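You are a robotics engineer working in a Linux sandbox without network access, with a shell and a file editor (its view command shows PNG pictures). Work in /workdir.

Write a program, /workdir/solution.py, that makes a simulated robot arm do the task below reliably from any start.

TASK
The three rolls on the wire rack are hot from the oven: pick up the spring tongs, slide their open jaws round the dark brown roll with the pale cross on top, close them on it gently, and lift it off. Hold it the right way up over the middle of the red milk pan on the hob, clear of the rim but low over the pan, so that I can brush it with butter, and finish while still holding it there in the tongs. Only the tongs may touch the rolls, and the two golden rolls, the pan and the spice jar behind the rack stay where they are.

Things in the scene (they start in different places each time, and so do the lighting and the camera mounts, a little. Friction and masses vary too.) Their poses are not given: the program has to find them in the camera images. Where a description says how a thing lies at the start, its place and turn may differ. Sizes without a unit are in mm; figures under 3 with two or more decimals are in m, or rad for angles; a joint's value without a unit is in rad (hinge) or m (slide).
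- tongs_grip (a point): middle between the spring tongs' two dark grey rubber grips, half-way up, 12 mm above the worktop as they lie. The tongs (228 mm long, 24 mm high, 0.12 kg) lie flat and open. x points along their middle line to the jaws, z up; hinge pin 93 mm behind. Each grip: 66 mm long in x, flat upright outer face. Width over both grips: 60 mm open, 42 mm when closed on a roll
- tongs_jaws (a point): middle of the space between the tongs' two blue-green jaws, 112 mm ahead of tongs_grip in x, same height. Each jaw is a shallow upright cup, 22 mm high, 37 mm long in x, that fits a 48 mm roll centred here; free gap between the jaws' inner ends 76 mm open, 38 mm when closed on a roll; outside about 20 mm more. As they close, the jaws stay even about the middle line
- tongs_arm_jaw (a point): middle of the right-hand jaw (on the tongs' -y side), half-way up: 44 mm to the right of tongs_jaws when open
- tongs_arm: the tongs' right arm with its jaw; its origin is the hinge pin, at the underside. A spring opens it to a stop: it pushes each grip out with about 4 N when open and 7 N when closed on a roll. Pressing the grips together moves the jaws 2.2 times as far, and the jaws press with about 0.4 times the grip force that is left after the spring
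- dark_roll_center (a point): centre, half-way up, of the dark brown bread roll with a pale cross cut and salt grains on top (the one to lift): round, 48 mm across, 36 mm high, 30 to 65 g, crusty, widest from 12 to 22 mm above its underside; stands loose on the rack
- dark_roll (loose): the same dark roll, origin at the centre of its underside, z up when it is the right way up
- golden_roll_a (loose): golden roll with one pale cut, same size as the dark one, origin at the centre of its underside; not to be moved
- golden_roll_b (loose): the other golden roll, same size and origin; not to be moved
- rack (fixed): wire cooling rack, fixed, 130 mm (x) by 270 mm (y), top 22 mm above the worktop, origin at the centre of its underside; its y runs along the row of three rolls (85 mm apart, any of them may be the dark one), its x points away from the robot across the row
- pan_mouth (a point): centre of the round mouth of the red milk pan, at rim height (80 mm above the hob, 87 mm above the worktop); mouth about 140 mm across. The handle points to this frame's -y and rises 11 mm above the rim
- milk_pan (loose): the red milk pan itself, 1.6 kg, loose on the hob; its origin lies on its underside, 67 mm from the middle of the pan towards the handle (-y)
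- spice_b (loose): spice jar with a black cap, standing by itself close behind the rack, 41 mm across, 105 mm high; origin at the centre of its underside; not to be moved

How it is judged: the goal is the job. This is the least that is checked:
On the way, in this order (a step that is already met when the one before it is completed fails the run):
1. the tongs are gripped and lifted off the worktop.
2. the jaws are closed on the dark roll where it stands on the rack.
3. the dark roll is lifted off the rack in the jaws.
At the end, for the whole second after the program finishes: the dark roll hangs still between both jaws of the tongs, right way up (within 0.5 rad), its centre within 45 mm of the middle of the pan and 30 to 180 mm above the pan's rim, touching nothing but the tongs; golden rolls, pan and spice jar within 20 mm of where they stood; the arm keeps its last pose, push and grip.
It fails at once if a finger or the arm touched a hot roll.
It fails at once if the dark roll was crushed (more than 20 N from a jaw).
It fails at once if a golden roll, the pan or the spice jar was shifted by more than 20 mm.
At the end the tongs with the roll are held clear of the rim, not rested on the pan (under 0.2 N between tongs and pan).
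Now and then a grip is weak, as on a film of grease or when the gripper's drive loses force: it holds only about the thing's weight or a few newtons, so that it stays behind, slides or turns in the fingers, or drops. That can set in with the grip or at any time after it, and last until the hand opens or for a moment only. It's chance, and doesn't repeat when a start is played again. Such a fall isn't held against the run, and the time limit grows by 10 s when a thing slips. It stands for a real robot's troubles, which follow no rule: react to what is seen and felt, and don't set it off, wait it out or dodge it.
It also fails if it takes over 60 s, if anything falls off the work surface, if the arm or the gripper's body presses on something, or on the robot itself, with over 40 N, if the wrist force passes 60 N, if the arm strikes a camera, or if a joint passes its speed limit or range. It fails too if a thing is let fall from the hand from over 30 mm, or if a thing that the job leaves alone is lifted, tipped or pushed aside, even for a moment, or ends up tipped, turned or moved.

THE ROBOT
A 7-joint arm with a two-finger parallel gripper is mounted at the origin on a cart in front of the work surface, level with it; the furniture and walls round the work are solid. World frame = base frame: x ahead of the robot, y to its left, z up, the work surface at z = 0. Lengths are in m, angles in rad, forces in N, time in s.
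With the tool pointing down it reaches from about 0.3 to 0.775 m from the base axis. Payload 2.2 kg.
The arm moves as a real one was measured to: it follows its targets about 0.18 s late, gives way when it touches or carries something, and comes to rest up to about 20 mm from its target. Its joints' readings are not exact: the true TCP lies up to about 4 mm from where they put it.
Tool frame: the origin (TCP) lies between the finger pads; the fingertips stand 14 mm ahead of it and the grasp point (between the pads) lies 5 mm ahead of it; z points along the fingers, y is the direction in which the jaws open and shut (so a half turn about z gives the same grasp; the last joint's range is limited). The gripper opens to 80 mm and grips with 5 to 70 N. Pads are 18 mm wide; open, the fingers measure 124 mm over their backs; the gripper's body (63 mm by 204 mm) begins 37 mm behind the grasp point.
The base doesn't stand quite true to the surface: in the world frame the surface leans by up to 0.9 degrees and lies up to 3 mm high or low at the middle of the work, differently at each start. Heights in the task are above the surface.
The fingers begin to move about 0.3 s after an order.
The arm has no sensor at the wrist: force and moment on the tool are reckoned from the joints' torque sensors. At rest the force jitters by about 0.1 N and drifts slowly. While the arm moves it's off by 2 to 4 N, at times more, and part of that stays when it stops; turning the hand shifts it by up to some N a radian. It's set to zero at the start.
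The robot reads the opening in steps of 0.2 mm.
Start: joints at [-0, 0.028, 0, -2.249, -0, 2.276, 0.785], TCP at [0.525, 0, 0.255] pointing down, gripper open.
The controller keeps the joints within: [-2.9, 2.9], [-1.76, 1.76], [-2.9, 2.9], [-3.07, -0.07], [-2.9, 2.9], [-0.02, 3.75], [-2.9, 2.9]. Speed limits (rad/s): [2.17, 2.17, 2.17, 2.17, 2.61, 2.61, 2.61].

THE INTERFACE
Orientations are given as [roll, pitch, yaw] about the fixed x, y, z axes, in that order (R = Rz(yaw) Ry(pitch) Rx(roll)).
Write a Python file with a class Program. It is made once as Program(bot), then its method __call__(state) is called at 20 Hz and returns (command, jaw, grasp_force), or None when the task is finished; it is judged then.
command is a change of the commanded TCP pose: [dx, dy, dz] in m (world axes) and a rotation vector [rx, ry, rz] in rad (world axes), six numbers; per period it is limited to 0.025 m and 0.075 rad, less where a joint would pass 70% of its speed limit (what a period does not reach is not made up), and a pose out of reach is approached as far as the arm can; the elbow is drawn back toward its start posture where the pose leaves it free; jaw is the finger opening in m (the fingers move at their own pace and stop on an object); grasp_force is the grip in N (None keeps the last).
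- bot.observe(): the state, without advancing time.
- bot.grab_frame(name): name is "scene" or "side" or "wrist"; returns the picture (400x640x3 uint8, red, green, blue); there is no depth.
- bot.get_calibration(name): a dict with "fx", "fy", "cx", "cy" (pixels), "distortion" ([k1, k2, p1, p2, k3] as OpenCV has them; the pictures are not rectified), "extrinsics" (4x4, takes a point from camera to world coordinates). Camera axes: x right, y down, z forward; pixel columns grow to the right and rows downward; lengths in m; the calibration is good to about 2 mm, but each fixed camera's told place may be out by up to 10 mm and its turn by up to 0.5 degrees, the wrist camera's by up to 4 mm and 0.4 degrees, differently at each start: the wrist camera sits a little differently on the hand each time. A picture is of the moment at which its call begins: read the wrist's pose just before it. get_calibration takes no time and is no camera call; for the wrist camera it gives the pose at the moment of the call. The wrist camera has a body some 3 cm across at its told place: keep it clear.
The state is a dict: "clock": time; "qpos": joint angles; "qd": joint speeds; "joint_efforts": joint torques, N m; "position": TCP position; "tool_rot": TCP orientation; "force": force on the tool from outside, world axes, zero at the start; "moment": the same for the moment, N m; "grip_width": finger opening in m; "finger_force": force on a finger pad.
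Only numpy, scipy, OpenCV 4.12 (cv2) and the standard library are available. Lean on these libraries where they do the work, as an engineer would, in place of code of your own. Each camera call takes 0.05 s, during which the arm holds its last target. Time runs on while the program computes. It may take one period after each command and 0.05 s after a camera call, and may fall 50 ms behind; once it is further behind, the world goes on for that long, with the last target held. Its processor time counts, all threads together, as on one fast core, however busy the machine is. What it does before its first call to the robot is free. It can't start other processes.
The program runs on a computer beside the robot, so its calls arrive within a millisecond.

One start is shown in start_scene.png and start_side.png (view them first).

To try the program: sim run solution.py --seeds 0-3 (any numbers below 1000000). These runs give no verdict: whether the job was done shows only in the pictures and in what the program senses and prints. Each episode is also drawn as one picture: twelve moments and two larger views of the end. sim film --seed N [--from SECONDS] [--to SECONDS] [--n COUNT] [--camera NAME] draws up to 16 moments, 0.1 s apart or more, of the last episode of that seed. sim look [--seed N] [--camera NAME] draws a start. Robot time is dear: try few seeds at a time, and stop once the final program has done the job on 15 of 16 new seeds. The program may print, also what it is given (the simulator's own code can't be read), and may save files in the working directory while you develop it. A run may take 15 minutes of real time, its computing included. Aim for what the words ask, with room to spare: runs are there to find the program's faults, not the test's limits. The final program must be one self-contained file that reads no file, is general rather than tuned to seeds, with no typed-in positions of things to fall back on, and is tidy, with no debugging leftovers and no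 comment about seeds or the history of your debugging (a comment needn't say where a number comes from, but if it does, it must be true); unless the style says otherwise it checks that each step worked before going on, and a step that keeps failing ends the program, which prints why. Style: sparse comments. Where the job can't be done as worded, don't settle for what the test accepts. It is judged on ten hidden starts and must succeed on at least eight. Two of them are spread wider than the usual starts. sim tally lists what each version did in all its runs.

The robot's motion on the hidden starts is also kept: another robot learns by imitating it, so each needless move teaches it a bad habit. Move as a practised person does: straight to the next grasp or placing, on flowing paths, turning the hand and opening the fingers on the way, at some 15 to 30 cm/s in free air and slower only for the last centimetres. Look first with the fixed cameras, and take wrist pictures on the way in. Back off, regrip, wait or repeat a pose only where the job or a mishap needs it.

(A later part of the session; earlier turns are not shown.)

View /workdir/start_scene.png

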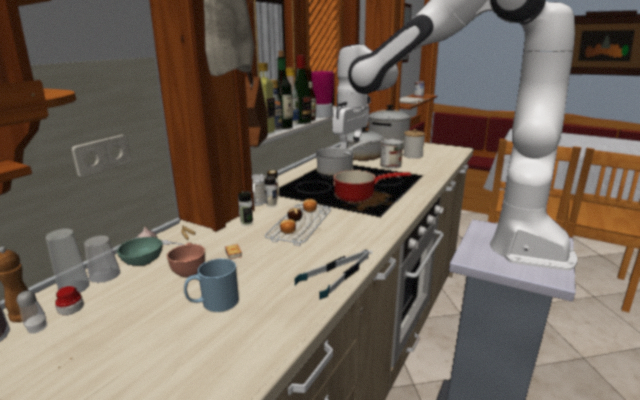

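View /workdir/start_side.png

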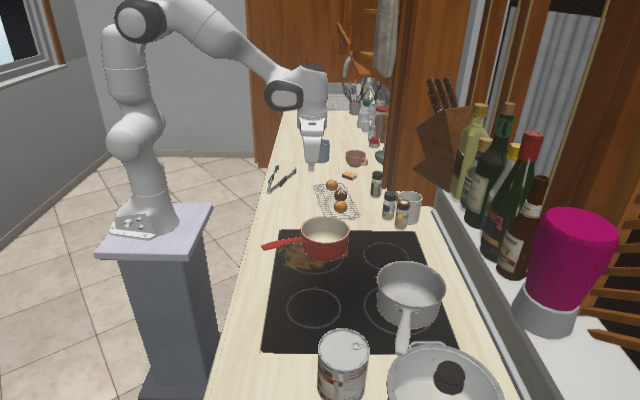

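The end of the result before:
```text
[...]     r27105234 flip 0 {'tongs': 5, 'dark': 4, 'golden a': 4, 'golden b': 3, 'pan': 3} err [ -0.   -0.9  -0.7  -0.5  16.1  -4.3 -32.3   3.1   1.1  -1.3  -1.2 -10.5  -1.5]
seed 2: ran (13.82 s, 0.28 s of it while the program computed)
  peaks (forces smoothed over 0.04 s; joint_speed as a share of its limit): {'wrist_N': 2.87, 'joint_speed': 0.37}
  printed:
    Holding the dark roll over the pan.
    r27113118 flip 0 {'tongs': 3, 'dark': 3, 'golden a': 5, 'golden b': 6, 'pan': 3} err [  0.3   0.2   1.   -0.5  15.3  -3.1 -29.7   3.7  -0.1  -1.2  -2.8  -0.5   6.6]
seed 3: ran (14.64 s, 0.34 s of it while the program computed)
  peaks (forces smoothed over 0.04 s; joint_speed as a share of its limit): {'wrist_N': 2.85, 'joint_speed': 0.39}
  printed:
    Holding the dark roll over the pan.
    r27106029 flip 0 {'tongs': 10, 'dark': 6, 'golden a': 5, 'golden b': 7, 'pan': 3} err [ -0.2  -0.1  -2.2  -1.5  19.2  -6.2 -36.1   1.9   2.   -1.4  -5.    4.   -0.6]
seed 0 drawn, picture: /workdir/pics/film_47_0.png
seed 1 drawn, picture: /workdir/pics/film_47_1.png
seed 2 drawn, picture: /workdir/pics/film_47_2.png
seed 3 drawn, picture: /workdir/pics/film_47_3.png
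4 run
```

```bash
cd /workdir/dev; python3 an.py r27108702 lohs; for r in r27105234 r27113118 r27106029; do python3 an.py $r oh | grep -v golden; done
```

View /workdir/dev/e.png

```text
0.00 [524.    2.2 252.5  -0.    0.    0.2] e [ 0.5 -0.6  0.3 -1.4 -6.  -9.5] F [0. 0. 0.] 80.0 80.6 0.0
0.61 [523.2   8.8 251.8  -0.    0.    0.9] e [ 0.3  0.6  0.1 -1.5 -5.7 -7.2] F [ 0.2 -0.6 -0. ] 80.0 80.6 0.0
0.71 [521.3  25.  250.2  -0.    0.    2.6] e [ 0.3  0.2  0.1 -1.5 -6.2 -8. ] F [-0.  -1.4  0.1] 80.0 80.6 0.0
0.81 [518.8  47.5 247.8  -0.    0.    4.9] e [ 0.4  0.3  1.  -1.6 -6.3 -8.5] F [ 0.3 -1.7  0.4] 80.0 80.1 0.0
0.91 [515.6  75.3 244.7  -0.    0.    7.8] e [-0.   0.8  2.1 -2.1 -2.  -9.4] F [-0.2 -2.2 -0.3] 80.0 80.1 0.0
1.06 [512.1 106.1 240.9  -0.    0.   11. ] e [-1.5 -1.   0.8 -3.8  7.  -3.5] F [-0.1 -0.3 -0.6] 80.0 79.9 0.0
1.16 [508.5 136.8 236.7  -0.    0.   14.1] e [-0.4 -4.4 -0.7 -4.7  6.2 -5. ] F [-0.5 -1.8 -0.2] 80.0 79.9 0.0
1.26 [505.6 162.4 232.9  -0.    0.   16.8] e [ 2.4 -4.6 -1.1 -4.7  0.3 -7.2] F [-0.4 -1.7  1.2] 80.0 79.9 0.0
1.41 [501.9 193.  228.   -0.    0.   19.9] e [  7.1  -1.1   5.3   0.9 -12.5  -9.9] F [-2.3  2.3 -1.1] 80.0 79.9 0.0
1.51 [498.2 223.5 222.5  -0.    0.   23.1] e [  8.7  -1.9  11.3   3.6 -13.3 -10.3] F [-3.  -0.3 -1.9] 80.0 79.9 0.0
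1.61 [494.7 251.3 216.8  -0.    0.1  26. ] e [ 3.3  0.3  8.2  0.9  1.4 -9.6] F [-3.1 -0.9 -2.6] 80.0 79.9 0.0
1.71 [491.1 279.  210.5  -0.    0.1  28.9] e [ -3.3   0.2  -1.3  -7.6  15.5 -10.4] F [-3.3 -1.  -0.8] 80.0 79.9 0.0
1.86 [486.8 309.1 202.7   0.    0.1  32.1] e [ -3.3  -3.5  -8.1 -14.7  21.2  -4.9] F [-2.9  0.1  0. ] 80.0 79.9 0.0
1.96 [482.6 338.7 193.3   0.    0.1  35.2] e [ 0.8 -4.3 -4.8 -9.6 13.  -8. ] F [-3.1  0.2 -0.5] 80.0 79.9 0.0
2.06 [479.2 362.7 183.7   0.1   0.2  37.8] e [ 3.6 -0.5 -0.3 -1.9  2.5 -9.3] F [-4.7 -0.8 -2.1] 80.0 79.9 0.0
2.21 [475.1 390.  169.1   0.1   0.2  40.7] e [ 2.7  3.5  1.   0.6 -4.8 -3.3] F [-6.6  1.3 -1.3] 80.0 79.9 0.0
2.31 [472.2 409.5 151.6   0.2   0.2  42.8] e [ 1.7  0.2  1.2 -0.6 -4.5 -3.5] F [-6.3 -0.4 -0.1] 80.0 79.9 0.0
2.41 [471.  417.5 135.7   0.2   0.3  43.6] e [ 0.4 -0.1 -1.7 -1.6  0.4 -3.7] F [-6.5 -1.3 -1.1] 80.0 79.9 0.0
2.51 [470.7 418.7 118.1   0.2   0.3  43.8] e [ 1.7 -2.2 -3.1 -4.1  0.4 -6.9] F [-5.8 -1.5 -0.7] 80.0 79.9 0.0
2.66 [470.6 418.8  95.4   0.3   0.3  43.8] e [ 4.2 -4.5  1.4 -5.2 -8.1 -6.7] F [-6.1  0.2 -0. ] 80.0 79.9 0.0
2.76 [470.5 418.8  77.2   0.3   0.3  43.8] e [  2.3  -0.6   5.3  -1.7 -10.9  -1.4] F [-6.3 -0.1 -0. ] 80.0 79.9 0.0
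2.86 [470.4 418.8  65.    0.3   0.3  43.8] e [-0.9  5.2  5.6  1.3 -8.5  4.8] F [-7.  -1.2  0.1] 80.0 79.9 0.0
3.01 [470.2 419.   61.4   0.3   0.3  43.9] e [-2.6  6.9  4.1 -1.5 -5.8  6. ] F [-5.7 -0.8 -0.8] 80.0 79.9 0.0
3.11 [470.1 419.2  58.5   0.4   0.3  43.9] e [-1.4  3.4  5.1 -2.3 -5.   1.2] F [-3.9 -0.6 -1.5] 80.0 79.9 0.0
3.21 [470.  419.2  49.8   0.4   0.3  43.9] e [-0.2 -0.3  4.  -0.5 -3.2 -4.9] F [-4.7 -1.7 -1.4] 80.0 79.9 0.0
3.31 [469.9 419.3  42.2   0.4   0.3  43.9] e [-0.2 -1.7 -0.2  1.5  0.2 -7.9] F [-5.1 -1.6 -0.2] 80.0 79.9 0.0
3.46 [469.8 419.5  35.5   0.4   0.3  44. ] e [-2.3  0.7 -5.5  3.5  5.4 -4.6] F [-6.7 -0.1  1. ] 80.0 79.9 0.0
3.56 [469.8 419.5  30.5   0.4   0.3  44. ] e [-2.9  2.8 -4.   3.9  5.7 -1.5] F [-6.8  0.1  0.9] 80.0 79.9 0.0
3.66 [469.7 419.6  28.    0.5   0.3  44. ] e [-1.9  3.7 -0.2  4.1  4.3 -1.2] F [-6.4 -1.2 -0.8] 80.0 79.9 0.0
3.76 [469.7 419.6  25.5   0.5   0.3  44. ] e [-0.3  2.8  3.6  4.9  2.9 -3.4] F [-6.8 -0.5 -1.5] 80.0 79.9 0.0
3.86 [469.7 419.6  23.8   0.5   0.3  44. ] e [ 0.4  0.9  4.7  5.   2.1 -3.7] F [-7.  -1.7 -0.8] 80.0 79.9 0.0
3.96 [469.7 419.6  23.3   0.5   0.3  44. ] e [-0.1 -0.5  2.3  4.   3.  -1. ] F [-7.5 -1.5 -0.8] 57.0 79.9 0.0
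4.06 [469.7 419.6  23.3   0.5   0.3  44. ] e [-1.4 -0.9 -0.4  2.7  4.6  3.1] F [-7.7 -0.4 -0.9] 57.0 79.9 0.0
4.16 [469.7 419.6  23.3   0.5   0.3  44. ] e [-2.1 -0.2 -1.3  3.1  4.8  6.8] F [-7.6 -0.2 -0.9] 57.0 79.9 0.0
4.26 [469.7 419.6  23.3   0.5   0.3  44. ] e [-2.2  0.3 -1.2  3.9  4.2  9.4] F [-6.9 -0.2 -0.9] 57.0 79.9 0.0
4.36 [469.7 419.6  23.3   0.5   0.3  44. ] e [-1.6  0.1 -0.7  4.3  3.5 10.7] F [-7.  -0.3 -1.5] 57.0 73.8 0.0
4.46 [469.7 419.6  23.3   0.5   0.3  44. ] e [-0.9 -0.6 -0.2  3.9  3.2 11.5] F [-6.6 -0.5 -1.4] 57.0 64.2 0.0
4.56 [469.7 419.6  23.3   0.5   0.3  44. ] e [-0.4 -1.3 -0.1  3.2  3.2 11.6] F [-6.8 -0.9  0.2] 57.0 58.1 4.3
4.71 [469.7 419.6  27.6   0.5   0.3  44. ] e [-0.6 -1.2  0.   1.9  2.8  9.5] F [-7.5 -0.7  1.2] 57.0 57.2 3.8
4.81 [469.7 418.9  40.6   0.5   0.3  44.5] e [-0.8 -1.2  0.9  1.   2.5  8.3] F [-7.1 -0.6 -2.1] 57.0 57.2 4.1
4.91 [469.6 415.9  59.8   0.5   0.3  46.7] e [-2.1 -1.5  2.6 -1.7  4.4  5.6] F [-7.3 -0.2 -4.3] 57.0 57.2 4.1
5.01 [469.4 410.2  77.9   0.4   0.3  50.9] e [-2.8 -0.5  5.4  6.9 -0.8 -6.2] F [-7.6 -0.1 -5.9] 57.0 57.2 4.1
5.16 [469.2 402.2  92.5   0.4   0.3  56.8] e [-3.  -0.6  5.1 19.4 -6.4 -5.2] F [-8.6 -1.4 -3.4] 57.0 57.2 4.1
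5.26 [468.9 392.5 103.7   0.4   0.3  63.9] e [-3.7 -1.  -1.2 16.8 -1.  -8.7] F [-7.8 -1.7 -2.2] 57.0 57.2 4.1
5.36 [468.7 384.4 110.1   0.4   0.3  69.8] e [ -3.4  -1.4  -5.    9.2   2.8 -10.3] F [-8.1  0.2 -2.4] 57.0 57.2 4.1
5.51 [468.4 374.7 115.7   0.4   0.3  76.9] e [-2.1  1.8 -4.   4.6 -1.8  4.7] F [-8.4 -2.4 -2.8] 57.0 57.2 4.1
5.61 [468.2 365.1 119.6   0.4   0.3  84. ] e [-1.2  5.4 -1.5  5.1 -6.6  6.7] F [-9.3 -2.1 -2.3] 57.0 57.2 4.1
5.71 [467.9 356.2 122.1   0.4   0.3  90.5] e [  0.4   4.2   1.7   4.2 -12.2  -2.3] F [-8.4 -4.  -3.4] 57.0 57.2 4.1
5.81 [467.7 347.3 123.8   0.4   0.2  97. ] e [  1.1   0.5   2.6   0.9 -15.1  -7.4] F [-10.1  -2.1  -3.9] 57.0 57.2 4.1
5.96 [467.4 337.6 124.8   0.4   0.2 104.1] e [ -0.1  -2.1  -0.7  -2.7 -13.2  11.3] F [-9.5 -6.  -2.7] 57.0 57.2 4.1
6.06 [467.1 327.9 125.2   0.4   0.2 111.3] e [-1.2 -1.1 -3.  -3.3 -7.7  4. ] F [-10.1  -4.   -2.8] 57.0 57.2 4.1
6.16 [466.9 319.8 125.2   0.4   0.2 117.2] e [-1.9 -0.5 -3.2 -6.4 -1.  -5.4] F [-10.3  -4.7  -3. ] 57.0 57.2 4.1
6.31 [466.6 310.1 124.9   0.4   0.2 124.3] e [ -2.3  -0.7  -0.8 -12.1   4.3   7.4] F [-9.8 -6.9 -2.6] 57.0 57.2 4.1
6.41 [466.4 300.4 124.4   0.4   0.2 131.4] e [ -1.8   0.2   0.5 -10.8   3.1   8.7] F [-8.9 -8.2 -2. ] 57.0 57.2 4.1
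6.51 [466.1 291.5 123.6   0.3   0.2 137.9] e [-0.6 -1.1  0.6 -7.5 -0.1 -2.6] F [-10.   -8.5  -1.6] 57.0 57.2 4.1
6.61 [465.9 282.7 122.5   0.3   0.2 144.4] e [-0.2 -2.2 -0.4 -6.8 -1.7 -8.8] F [-9.8 -9.1 -2.1] 57.0 57.2 4.1
6.76 [465.6 273.  120.8   0.3   0.2 151.5] e [-1.3 -0.7 -1.8 -7.   0.1 10.3] F [-9.7 -9.6 -2.5] 57.0 57.2 4.1
6.86 [465.4 263.3 118.2   0.3   0.2 158.7] e [-1.4  0.9 -1.6 -5.   1.8  3.3] F [-9.  -9.7 -2.7] 57.0 57.2 4.1
6.96 [465.2 255.2 115.2   0.3   0.2 164.6] e [-0.4  0.4 -0.7 -4.1  0.9 -6.6] F [ -8.8 -11.6  -1.4] 57.0 57.2 4.1
7.11 [464.9 246.1 110.1   0.3   0.1 171.2] e [ 0.7 -0.9  0.1 -4.3 -1.6  5.3] F [ -7.9 -12.2  -1.8] 57.0 57.2 4.1
7.21 [464.8 239.6 103.8   0.3   0.1 176. ] e [ 0.6  0.3  0.4 -3.1 -1.9  6.6] F [ -5.8 -11.5  -1.8] 57.0 57.2 4.1
7.31 [464.7 235.9  96.3   0.3   0.1 178.7] e [ 1.3  1.   0.3  0.  -2.5 -4.4] F [ -3.8 -14.   -2.2] 57.0 57.2 4.1
7.41 [464.9 234.9  81.5   0.3   0.1 179.4] e [ 5.1  3.1  1.3  4.7 -9.5 -8.9] F [ -3.4 -15.2  -1.2] 57.0 57.2 4.1
7.56 [468.2 235.   62.4   0.3   0.1 179.4] e [ 10.8   4.9   4.5   7.3 -20.7  -1.3] F [ -2.9 -14.7  -1.1] 57.0 57.2 4.1
7.66 [475.4 235.1  53.3   0.3   0.1 179.4] e [ 10.1   3.3   3.7   0.6 -12.    4.6] F [ -3.5 -14.8  -1.9] 57.0 57.2 4.1
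7.76 [484.5 235.3  51.9   0.3   0.1 179.4] e [  5.   -0.3  -1.6 -10.1   7.9   6.2] F [ -3.5 -14.1  -2.2] 57.0 57.2 4.1
7.91 [495.8 235.6  51.1   0.3   0.1 179.4] e [  2.4  -2.7  -1.8 -10.3   9.5  11.5] F [ -2.6 -13.8  -1.6] 57.0 57.2 4.1
8.01 [504.9 235.7  50.5   0.3   0.1 179.4] e [ 2.3 -0.4  2.2 -4.7  0.2  8.8] F [ -4.1 -13.9  -1.4] 57.0 57.2 4.1
8.11 [510.5 235.8  50.1   0.3   0.1 179.4] e [  3.9   4.5   5.2   7.  -13.3  -1.7] F [ -3.7 -13.7  -2.2] 57.0 57.2 4.1
8.21 [511.8 235.9  50.    0.3   0.1 179.4] e [  3.    6.6   4.5  10.6 -12.2  -6.5] F [ -4.6 -15.4  -1.7] 57.0 57.2 4.1
8.36 [513.6 235.9  49.9   0.3   0.1 179.4] e [-1.3  4.2  0.4  6.6  1.1 -5.1] F [ -4.8 -16.5  -0.9] 57.0 57.2 4.1
8.46 [518.2 236.   49.6   0.3   0.  179.4] e [-1.1  2.4 -0.6  6.7  2.8 -6.5] F [ -5.1 -16.2  -0.7] 57.0 57.2 4.1
8.56 [522.1 236.1  49.4   0.3   0.  179.4] e [ 1.9  1.5  0.4  8.2 -1.4 -5.9] F [ -5.1 -15.7  -0.5] 57.0 57.2 4.1
8.71 [524.7 236.1  49.2   0.3   0.  179.4] e [ 4.3  1.8  1.8  7.  -3.9 -4.2] F [ -5.6 -15.4  -0.7] 57.0 57.2 4.1
8.81 [524.7 236.1  49.2   0.3   0.  179.4] e [ 2.4  2.6  2.   5.7 -2.6 -3. ] F [ -5.4 -15.1  -1.5] 57.0 57.2 4.1
8.91 [524.7 236.1  49.2   0.3   0.  179.4] e [-0.1  3.2  1.6  4.8 -1.2 -2. ] F [ -5.  -15.1  -1.5] 55.4 57.2 4.1
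9.01 [524.7 236.1  49.2   0.3   0.  179.4] e [-1.3  2.7  1.2  4.2 -0.9 -1.5] F [ -5.6 -15.9  -1.3] 52.2 57.2 4.1
9.11 [524.7 236.1  49.2   0.3   0.  179.4] e [-0.5  1.3  1.3  3.9 -1.4 -1.8] F [ -5.5 -16.6  -1.8] 49.0 57.2 4.1
9.21 [524.7 236.1  49.2   0.3   0.  179.4] e [ 0.5 -0.2  1.5  3.8 -2.1 -2.4] F [ -4.9 -16.6  -1.1] 45.8 57.2 4.1
9.31 [524.7 236.1  49.2   0.3   0.  179.4] e [ 0.9 -0.8  1.7  3.9 -2.7 -2.6] F [ -4.8 -16.6  -0.7] 42.6 54.7 4.4
9.41 [524.7 236.1  49.2   0.3   0.  179.4] e [ 0.7  0.   1.8  4.  -3.2 -2.2] F [ -4.8 -16.   -0.9] 39.4 51.5 4.8
9.51 [524.7 236.1  49.2   0.3   0.  179.4] e [ 0.2  1.3  2.   4.  -3.7 -1.4] F [ -4.5 -15.8  -1.5] 36.2 48.4 5.2
9.61 [524.7 236.1  49.2   0.3   0.  179.4] e [-0.1  1.8  2.1  3.8 -4.  -1.1] F [ -4.9 -15.8  -1.3] 33.0 45.2 6.1
9.71 [524.7 236.1  50.7   0.3   0.  179.4] e [-0.   1.2  2.   3.4 -4.  -1.1] F [ -4.8 -16.5  -1.6] 31.4 42.4 23.9
9.86 [524.7 235.9  58.9   0.3   0.  179.4] e [ 0.5 -0.2  2.3  3.4 -4.1 -1. ] F [ -4.6 -17.1  -1.3] 31.4 42.4 23.9
9.96 [524.6 234.6  76.2   0.3   0.  179.4] e [-0.6 -1.6  2.7  0.8 -1.6 -1. ] F [ -5.4 -18.2  -3.1] 31.4 42.4 23.9
10.06 [524.3 230.6  96.7   0.3   0.  179.3] e [-3.9 -3.6  1.7 -6.   7.3  1.4] F [ -4.9 -15.4  -3.9] 31.4 42.4 23.9
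10.21 [523.6 219.5 122.1   0.3   0.  179. ] e [-4.6 -5.2  3.5 -3.8 -3.8  7.7] F [ -3.9 -15.5  -4.4] 31.4 42.4 23.9
10.31 [522.6 203.6 139.    0.3   0.  178.6] e [-3.9 -6.  -0.5 -0.7 -6.8  7.1] F [ -3.1 -15.3  -3.8] 31.4 42.4 23.9
10.41 [521.4 184.3 148.3   0.3   0.  178.1] e [-3.4 -7.3 -3.1 -0.7 -4.2  2.9] F [ -3.8 -12.9  -3.4] 31.4 42.4 23.9
10.51 [519.8 159.  151.7   0.3   0.  177.4] e [-3.4 -5.9 -6.2 -1.6  0.2  1.4] F [ -4.5 -11.3  -2.6] 31.4 42.4 23.9
10.66 [517.9 127.9 151.7   0.3   0.  176.6] e [-3.9  1.4 -8.3 -1.1  5.2  5.5] F [ -2.7 -15.4  -1.4] 31.4 42.4 23.9
10.76 [516.   96.7 151.7   0.3   0.  175.8] e [-3.   4.7 -6.7 -2.3  2.8  7.4] F [ -5.3 -13.4  -0.8] 31.4 42.4 23.9
10.86 [514.5  70.7 151.7   0.3   0.  175.1] e [-3.9  1.4 -3.5 -7.7  8.1  5. ] F [ -4.8 -12.1  -0.9] 31.4 42.4 23.9
11.01 [512.7  39.6 151.6   0.3   0.  174.3] e [-4.  -2.1  1.3 -5.7  8.1  1.6] F [ -3.7 -14.4  -4.8] 31.4 42.4 23.9
11.11 [510.9   8.4 151.6   0.3   0.  173.5] e [-3.1  2.4  1.7 -2.4  4.7  4.2] F [ -5.4 -14.6  -4.7] 31.4 42.4 23.9
11.21 [509.3 -20.1 151.5   0.2   0.  172.8] e [-2.4  2.1 -0.2 -2.5  4.4  4.2] F [ -5.2 -13.3  -4.2] 31.4 42.4 23.9
11.31 [507.6 -48.7 151.5   0.2   0.1 172.1] e [-1.8  1.3 -2.6 -4.1  5.8  3.1] F [ -5.8 -13.4  -3.6] 31.4 42.4 23.9
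11.46 [505.9 -79.9 151.5   0.2   0.1 171.3] e [ 0.1  2.4 -3.8 -3.9  6.1  3.3] F [ -4.3 -15.1  -3.6] 31.4 42.4 23.9
11.56 [ 504.1 -110.9  151.5    0.1    0.1  170.5] e [ 1.6  2.8 -3.  -3.1  5.3  3.8] F [ -4.8 -12.2  -3. ] 31.4 42.4 23.9
11.66 [ 502.9 -133.7  151.5    0.1    0.2  169.9] e [ 3.  -0.6 -3.  -3.1  6.   1.9] F [ -4.5 -12.5  -2.2] 31.4 42.4 23.9
11.81 [ 501.8 -155.4  151.7    0.1    0.3  169.3] e [ 6.4 -2.8 -3.6 -3.4  9.7  0.6] F [ -4.2 -14.5  -3.6] 31.4 42.4 23.9
11.91 [ 501.  -172.6  151.9    0.1    0.4  168.9] e [ 6.9  2.  -4.5 -0.7 14.8  3.6] F [ -4.  -13.9  -3.3] 31.4 42.4 23.9
12.01 [ 500.3 -185.   152.     0.1    0.5  168.5] e [ 4.5  1.8 -3.9  1.7 13.7  3.5] F [ -4.2 -14.8  -3. ] 31.4 42.4 23.9
12.11 [ 499.9 -195.   151.9    0.2    0.5  168.3] e [ 4.  -0.9  0.7 -0.9 -3.5  2. ] F [ -4.2 -13.7  -1.7] 31.4 42.4 23.9
12.26 [ 499.5 -202.1  151.7    0.2    0.4  168.1] e [  4.1  -3.6   8.2  -4.9 -20.    0.1] F [ -6.1 -13.   -3.1] 31.4 42.4 23.9
12.36 [ 499.4 -205.9  151.7    0.2    0.4  168. ] e [  3.5  -3.4   9.1  -5.2 -18.7  -0.1] F [ -6.5 -11.9  -2.7] 31.4 42.4 23.9
12.46 [ 499.4 -205.9  151.7    0.2    0.4  168. ] e [  2.2  -1.8   6.2  -3.5 -10.9   0.4] F [ -6.5 -12.9  -3.4] 31.4 42.4 23.9
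12.56 [ 499.4 -205.9  151.7    0.2    0.4  168. ] e [ 1.   0.5  3.3 -1.1 -5.1  1.6] F [ -5.1 -13.1  -2.9] 31.4 42.4 23.9
12.66 [ 499.4 -205.9  151.7    0.2    0.4  168. ] e [ 1.   1.2  2.6 -0.9 -4.5  2.3] F [ -4.6 -12.9  -2.9] 31.4 42.4 23.9
0 tongs [  22.6  -13.5   -2.5   -2.7    3.2 -126.4] [ 474.4  414.7   10.7   -1.2    0.6 3897.5]
0 dark [ 4.4  0.2 -0.8] [646.2 236.   38.7]
0 golden a [7.6 3.  0.6] [649.2 143.1  38.9]
0 golden b [6.5 2.2 1.9] [648.2  52.3  39.2]
0 pan [ 4.4 -6.3  1.1] [ 609.7 -229.9   87.2]
1 tongs [-0.   0.6 -0.9  1.9  4.1 -1.8] [ 473.8  414.7   10.7   -1.7    1.3 3896.7]
1 dark [ 0.2  0.7 -1. ] [645.7 235.8  38.8]
1 golden a [-0.  -0.   0.2] [649.  143.1  39.1]
1 golden b [-0.1 -0.1  1.6] [648.2  52.5  39.4]
2 tongs [-0.7  0.8 -0.4  3.3  3.  -0.1] [ 473.7  414.9   10.8   -1.6    1.7 3897. ]
2 dark [-0.2  0.8 -0.3] [645.4 236.   38.8]
2 golden a [-0.2  0.2  1. ] [648.7 143.3  39.1]
2 golden b [-0.2  0.2  1.1] [648.   52.7  39.4]
3 tongs [-1.1  0.   1.4  4.1  0.2  2.3] [ 470.8  414.8   11.1   -0.6    2.9 3903. ]
3 golden b [-0.7  0.1  2.4] [647.3  53.3  39.6]
4 tongs [-0.6  0.3  2.6 10.5 -3.  -1.8] [ 468.2  415.1   12.1    1.7    4.2 3907.3]
4 dark None [641.8 237.   39.1]
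4 golden a [-0.3  0.7  2.6] [646.1 144.7  39.6]
4 golden b [-0.3  0.7  1.9] [646.2  54.5  39.8]
5 tongs [-0.   0.1  2.3  3.3  0.8  1.9] [ 467.8  415.7   13.3    3.5    5.3 3909.7]
5 dark [-0.3  0.1  2.2] [641.6 237.8  40.4]
6 tongs [-0.1  0.3  1.9 -4.6 -1.5 -0.5] [ 467.5  416.1   14.2    5.1    5.2 3910.7]
7 tongs [-0.6  1.   2.   9.  -1.5  2.2] [ 467.1  416.5   14.9    7.2    6.  3912.3]
8 tongs [ -0.3   0.4   0.9   4.2 -10.4   2.7] [ 466.8  416.8   15.3    8.1    5.9 3913.3]
25 pan [1.6 0.1 0.4] [ 612.  -225.3   85. ]
9 4.6 [ 4.6  1.  -6.8 -1.2 -4.7 12.8 12.4] 0 [116.6   2.4  -6.3]
10 5.0 [ 4.5  1.1 -7.1 -3.  -2.6 13.6 13.7] 0 [116.5   2.6  -6.8]
11 5.4 [ 4.5  1.1 -7.2 -4.  -1.6 14.  13.5] 0 [116.5   2.7  -7. ]
12 5.8 [ 4.5  1.1 -7.3 -4.7 -1.7 14.1 13.3] 0 [116.4   2.7  -7.1]
13 6.2 [ 4.4  1.1 -7.3 -5.3 -3.1 13.9 13.3] 0 [116.4   2.6  -7. ]
14 6.6 [ 4.3  1.1 -7.4 -5.6 -2.3 13.9 13.2] 0 [116.3   2.7  -7.1]
15 7.0 [ 4.3  1.1 -7.4 -5.6 -1.4 14.2 13.1] 0 [116.3   2.7  -7.3]
16 7.4 [ 4.3  1.1 -7.4 -5.3 -1.9 14.1 13.2] 0 [116.3   2.7  -7.2]
17 7.8 [ 4.3  1.1 -7.4 -5.2 -1.8 14.1 13.2] 0 [116.3   2.7  -7.2]
18 8.2 [ 4.3  1.2 -7.4 -5.2 -0.2 14.2 13.2] 0 [116.3   2.7  -7.4]
19 8.6 [ 4.3  1.2 -7.4 -5.3 -0.6 14.2 13.2] 0 [116.3   2.8  -7.4]
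20 9.7 [ 2.5  1.1 -7.2 -3.9 -1.4 15.5 89.3] 0 [114.4   2.9  -7. ]
21 10.1 [ 2.4  1.1 -7.1 -3.2 -1.2 15.4 89.5] 0 [114.4   2.9  -7. ]
22 10.5 [ 2.4  1.1 -7.  -2.7 -2.2 14.8 89.7] 0 [114.4   2.8  -6.7]
23 10.9 [ 2.4  1.1 -7.  -2.1 -1.9 14.9 89.9] 0 [114.4   2.8  -6.8]
24 11.3 [ 2.3  1.1 -7.1  1.4 -4.3 14.2 89.6] 0 [114.3   2.7  -6.6]
25 11.7 [  2.4   1.2  -7.1  -0.8 -10.   14.3  90. ] 0 [114.4   2.8  -5.9]
26 12.1 [ 2.3  1.  -6.5 -3.  -7.  13.4 89.8] 0 [114.3   2.5  -5.7]
27 12.7 [ 2.3  1.  -6.3 -4.1 -8.1 12.  89.8] 0 [114.2   2.3  -5.4]
0 dark [  4.4 -11.6  -4.9] [623.  176.5  38.3]
0 pan [-6.7 -9.9  3.3] [ 598.5 -202.6   87.5]
1 dark [ 0.2  0.7 -1.5] [623.3 178.2  38. ]
2 dark [-0.6  0.6  0.6] [622.7 179.   37.8]
3 tongs [  1.8  -0.1   0.5  -2.    6.9 -10.9] [463.7 338.    9.5  -3.7   1.5 685.1]
3 dark None [622.5 179.3  37.8]
4 tongs [-1.1  0.9  2.2  1.2 11.7  6.1] [461.4 338.3  10.1  -2.6   3.9 692.9]
4 dark [-2.2  2.4  2.7] [619.  180.8  37.2]
5 tongs [-0.5  0.5  2.7 -0.6  7.   4.1] [458.3 338.2  10.7  -1.3   8.1 700.7]
6 tongs [-0.3  1.2  2.1 -7.9  1.   3.4] [457.3 338.8  11.6  -0.7  10.8 705.1]
7 tongs [ -0.1   0.7   1.1 -10.1  -1.8   1.9] [457.3 339.3  12.1  -0.8  11.2 707. ]
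21 pan [0.3 1.  2.7] [ 600.2 -197.6   86.3]
22 pan [ 0.3 -1.   0.9] [ 600.  -198.1   86.2]
8 4.3 [ 2.3 -1.  -7.8 -3.1  6.7  2.3 14.1] 0 [114.3  -0.7  -8.6]
9 4.7 [ 2.2 -1.  -7.8 -4.1  5.1  2.7 16.1] 0 [114.2  -0.7  -8.4]
10 5.1 [ 2.1 -1.  -7.8 -3.9  3.3  2.8 16.4] 0 [114.1  -0.7  -8.1]
11 5.5 [ 2.2 -1.1 -7.8 -4.3  4.1  2.6 16.3] 0 [114.2  -0.8  -8.2]
12 5.9 [ 2.2 -1.1 -7.8 -5.   4.3  3.1 16.2] 0 [114.2  -0.7  -8.3]
13 6.3 [ 2.2 -1.1 -7.8 -5.   3.9  3.  16.2] 0 [114.2  -0.7  -8.2]
14 6.7 [ 2.1 -1.1 -7.9 -5.1  4.9  3.  16.1] 0 [114.1  -0.8  -8.4]
15 7.1 [ 2.2 -1.1 -7.8 -5.4  4.6  2.9 16.2] 0 [114.2  -0.8  -8.3]
16 8.1 [ 0.1 -1.1 -7.8 -7.2  1.3  3.5 91.3] 0 [112.1  -0.7  -8. ]
17 8.5 [ 0.  -1.1 -7.9 -8.4  2.9  3.6 91.4] 0 [112.   -0.7  -8.2]
18 8.9 [ 0.  -1.1 -7.9 -8.8  1.1  3.7 91.5] 0 [112.   -0.7  -8. ]
19 9.3 [ 0.  -1.1 -7.9 -9.   1.8  3.6 91.5] 0 [112.   -0.7  -8.1]
20 9.7 [ 0.1 -1.1 -7.8 -8.8  3.6  3.  91.1] 0 [112.1  -0.8  -8.2]
21 10.1 [ 0.2 -1.1 -7.8 -8.5  5.5  3.2 91.1] 0 [112.2  -0.7  -8.4]
22 10.5 [ 0.1 -1.1 -7.8 -7.5  4.2  4.2 91.2] 0 [112.1  -0.7  -8.3]
23 11.6 [ 0.1 -1.1 -7.7 -6.5  5.5  3.7 91.1] 0 [112.1  -0.7  -8.4]
0 dark [  9.8 -17.6  -3.7] [651.2 225.   38.7]
0 pan [ -5.8 -20.    1.6] [ 630.8 -188.9   86.9]
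1 dark [ 0.3  0.9 -1.5] [650.4 227.6  38.4]
2 dark None [650.5 227.7  38.3]
5 dark [-1.   1.3  1.4] [647.3 230.2  37.1]
6 tongs [  2.1 -17.7   4.1   0.5 -21.9   0.4] [ 445.2  379.5   11.3    3.5    0.1 1223.3]
7 tongs [ -0.3   1.2   1.8  -1.5 -13.9   0.7] [ 444.8  380.1   12.1    5.4   -1.  1224.7]
8 tongs [ -0.3   0.7   1.4  -4.5 -13.    0.3] [ 444.4  380.4   12.6    5.8   -2.1 1225.7]
22 pan [1.4 0.9 0.3] [ 631.4 -184.6   83.2]
23 pan [0.9 1.5 1.8] [ 632.1 -183.5   84.6]
9 4.7 [ 1.5 -1.1 -8.6 -4.5  4.5 -3.4 14.8] 0 [113.5  -1.5  -9.1]
10 5.1 [ 1.3 -1.1 -8.8 -6.7  1.1 -2.8 17. ] 0 [113.3  -1.4  -8.9]
11 5.5 [ 1.3 -1.1 -8.8 -8.   0.5 -2.7 17.1] 0 [113.3  -1.4  -8.8]
12 5.9 [ 1.3 -1.2 -8.8 -7.5  1.1 -3.  17. ] 0 [113.3  -1.5  -8.9]
13 6.3 [ 1.4 -1.2 -8.8 -6.5  1.7 -3.2 16.8] 0 [113.4  -1.6  -9. ]
14 6.7 [ 1.4 -1.2 -8.8 -5.5  1.4 -3.4 16.9] 0 [113.4  -1.6  -8.9]
15 7.1 [ 1.4 -1.2 -8.8 -4.9 -0.3 -3.3 16.9] 0 [113.4  -1.6  -8.7]
16 7.5 [ 1.4 -1.2 -8.8 -4.4  0.6 -3.1 17. ] 0 [113.4  -1.6  -8.8]
17 8.7 [-0.7 -1.3 -8.9 -7.1 -2.9 -1.7 90.9] 0 [111.3  -1.5  -8.6]
18 9.1 [-0.7 -1.3 -9.  -7.6 -0.1 -1.9 90.8] 0 [111.3  -1.6  -9. ]
19 9.5 [-0.7 -1.3 -9.  -8.4  1.3 -2.5 90.6] 0 [111.3  -1.6  -9.1]
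20 9.9 [-0.8 -1.3 -8.9 -9.4 -1.8 -1.8 91. ] 0 [111.2  -1.5  -8.7]
21 10.3 [ -0.7  -1.3  -8.8 -10.8   2.5  -2.7  90.7] 0 [111.3  -1.6  -9. ]
22 10.7 [-0.7 -1.3 -8.9 -9.   1.6 -1.5 90.4] 0 [111.3  -1.5  -9.1]
23 11.1 [ -0.6  -1.2  -8.8 -11.9   6.7  -3.   90.4] 0 [111.4  -1.5  -9.5]
24 12.4 [ -0.6  -1.1  -8.7 -10.8   6.2  -4.8  90.3] 0 [111.4  -1.7  -9.4]
0 tongs [  2.5   8.1  -6.9 -17.6  -7.7  44.9] [ 459.6  220.8    8.4   -4.5   -2.5 2136.6]
0 dark [-0.5  2.1 -0.7] [611.7  51.9  37.4]
0 pan [-12.5  -3.8   1.6] [ 618.6 -184.7   86.3]
1 tongs [-0.6  1.  -1.6 -9.  -5.   0.2] [ 459.6  221.9    7.8   -6.3   -3.3 2137. ]
1 dark [ 0.   0.  -0.1] [612.   52.5  37.3]
2 tongs [-0.6  0.8 -0.8 -9.  -4.1  0.6] [ 459.3  222.4    7.5   -7.1   -3.8 2136.6]
2 dark [-0.1  0.1 -0.1] [611.9  52.7  37.2]
3 tongs [-1.6  1.3 -1.6  1.7 -5.2  0.2] [ 457.8  222.5    7.1   -7.3   -4.3 2140. ]
3 dark [-0.5 -0.  -0.3] [611.2  52.9  36.9]
4 tongs [-1.2  0.7 -0.4  3.3 -6.1 -0.1] [ 455.5  221.9    6.7   -7.4   -4.4 2147.4]
4 dark [-0.2 -0.   0.5] [610.4  53.2  36.7]
5 tongs [-0.8  0.6 -0.1 -1.7 -6.5  1.5] [ 454.3  221.9    6.6   -7.3   -4.4 2150.5]
5 dark [0.1 0.1 1.1] [610.   53.6  36.8]
6 tongs [-1.   1.4  0.9 -1.2 -4.1  1.7] [ 453.2  222.4    6.7   -6.5   -3.7 2152.6]
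6 dark None [609.3  54.   36.7]
7 tongs [ -1.1   1.7   1.1   1.1 -17.1   2.5] [ 451.2  223.2    7.    -4.4   -3.2 2156.4]
8 tongs [ -0.7   2.3   0.7   0.3 -17.3   2.8] [ 450.3  224.3    7.1   -1.4   -4.4 2159. ]
9 tongs [ -0.3   1.2   0.4   0.6 -13.3   1.6] [ 450.   224.7    7.    -0.2   -5.8 2160.1]
24 pan [ 1.4 -0.1  0.6] [ 620.4 -179.7   82.8]
25 pan [ 0.7 -0.9  0.6] [ 620.5 -180.1   82.6]
10 5.2 [ 5.1 -1.  -8.2 -3.9  1.7 -9.6 13.2] 0 [117.1  -2.   -8.4]
11 5.6 [ 5.2 -1.  -8.5 -5.4  3.3 -9.9 14.1] 0 [117.2  -2.1  -8.9]
12 6.0 [  5.2  -1.   -8.6  -6.4   3.7 -10.1  13.9] 0 [117.2  -2.2  -9. ]
13 6.4 [  5.2  -1.   -8.6  -7.    4.4 -10.2  13.8] 0 [117.1  -2.2  -9.1]
14 6.8 [  5.2  -1.   -8.6  -7.    4.1 -10.3  13.9] 0 [117.2  -2.2  -9. ]
15 7.2 [  5.1  -1.1  -8.5  -6.4   2.6 -10.3  14.1] 0 [117.1  -2.2  -8.8]
16 7.6 [  5.1  -1.1  -8.4  -5.9   3.3 -10.4  14.1] 0 [117.1  -2.2  -8.8]
17 8.0 [  5.1  -1.1  -8.5  -6.3   3.  -10.3  14. ] 0 [117.1  -2.3  -8.9]
18 8.4 [  5.1  -1.1  -8.5  -6.4   3.2 -10.1  14.1] 0 [117.1  -2.2  -8.8]
19 8.8 [ 5.1 -1.1 -8.5 -6.9  2.9 -9.8 14.1] 0 [117.1  -2.2  -8.8]
20 10.1 [  3.1  -1.3  -8.5  -6.7  -1.5 -10.2  91.8] 0 [115.1  -2.5  -8.3]
21 10.5 [  3.   -1.3  -8.5 -10.1  -3.   -9.9  92.7] 0 [115.   -2.4  -8.1]
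22 10.9 [  2.9  -1.2  -8.3 -13.6  -2.2 -11.   93. ] 0 [114.9  -2.5  -8. ]
23 11.3 [  3.2  -1.2  -8.1 -14.6   1.1 -11.4  93. ] 0 [115.2  -2.5  -8.2]
24 11.7 [  3.   -1.2  -8.2 -18.2   2.5 -10.8  92.9] 0 [115.   -2.4  -8.4]
25 12.1 [  3.1  -1.1  -8.1 -18.5   3.1 -11.4  93.2] 0 [115.1  -2.4  -8.4]
26 13.2 [  2.8  -1.2  -9.6 -19.4 -25.8 -16.6  91.1] 0 [114.7  -3.   -6.6]
```

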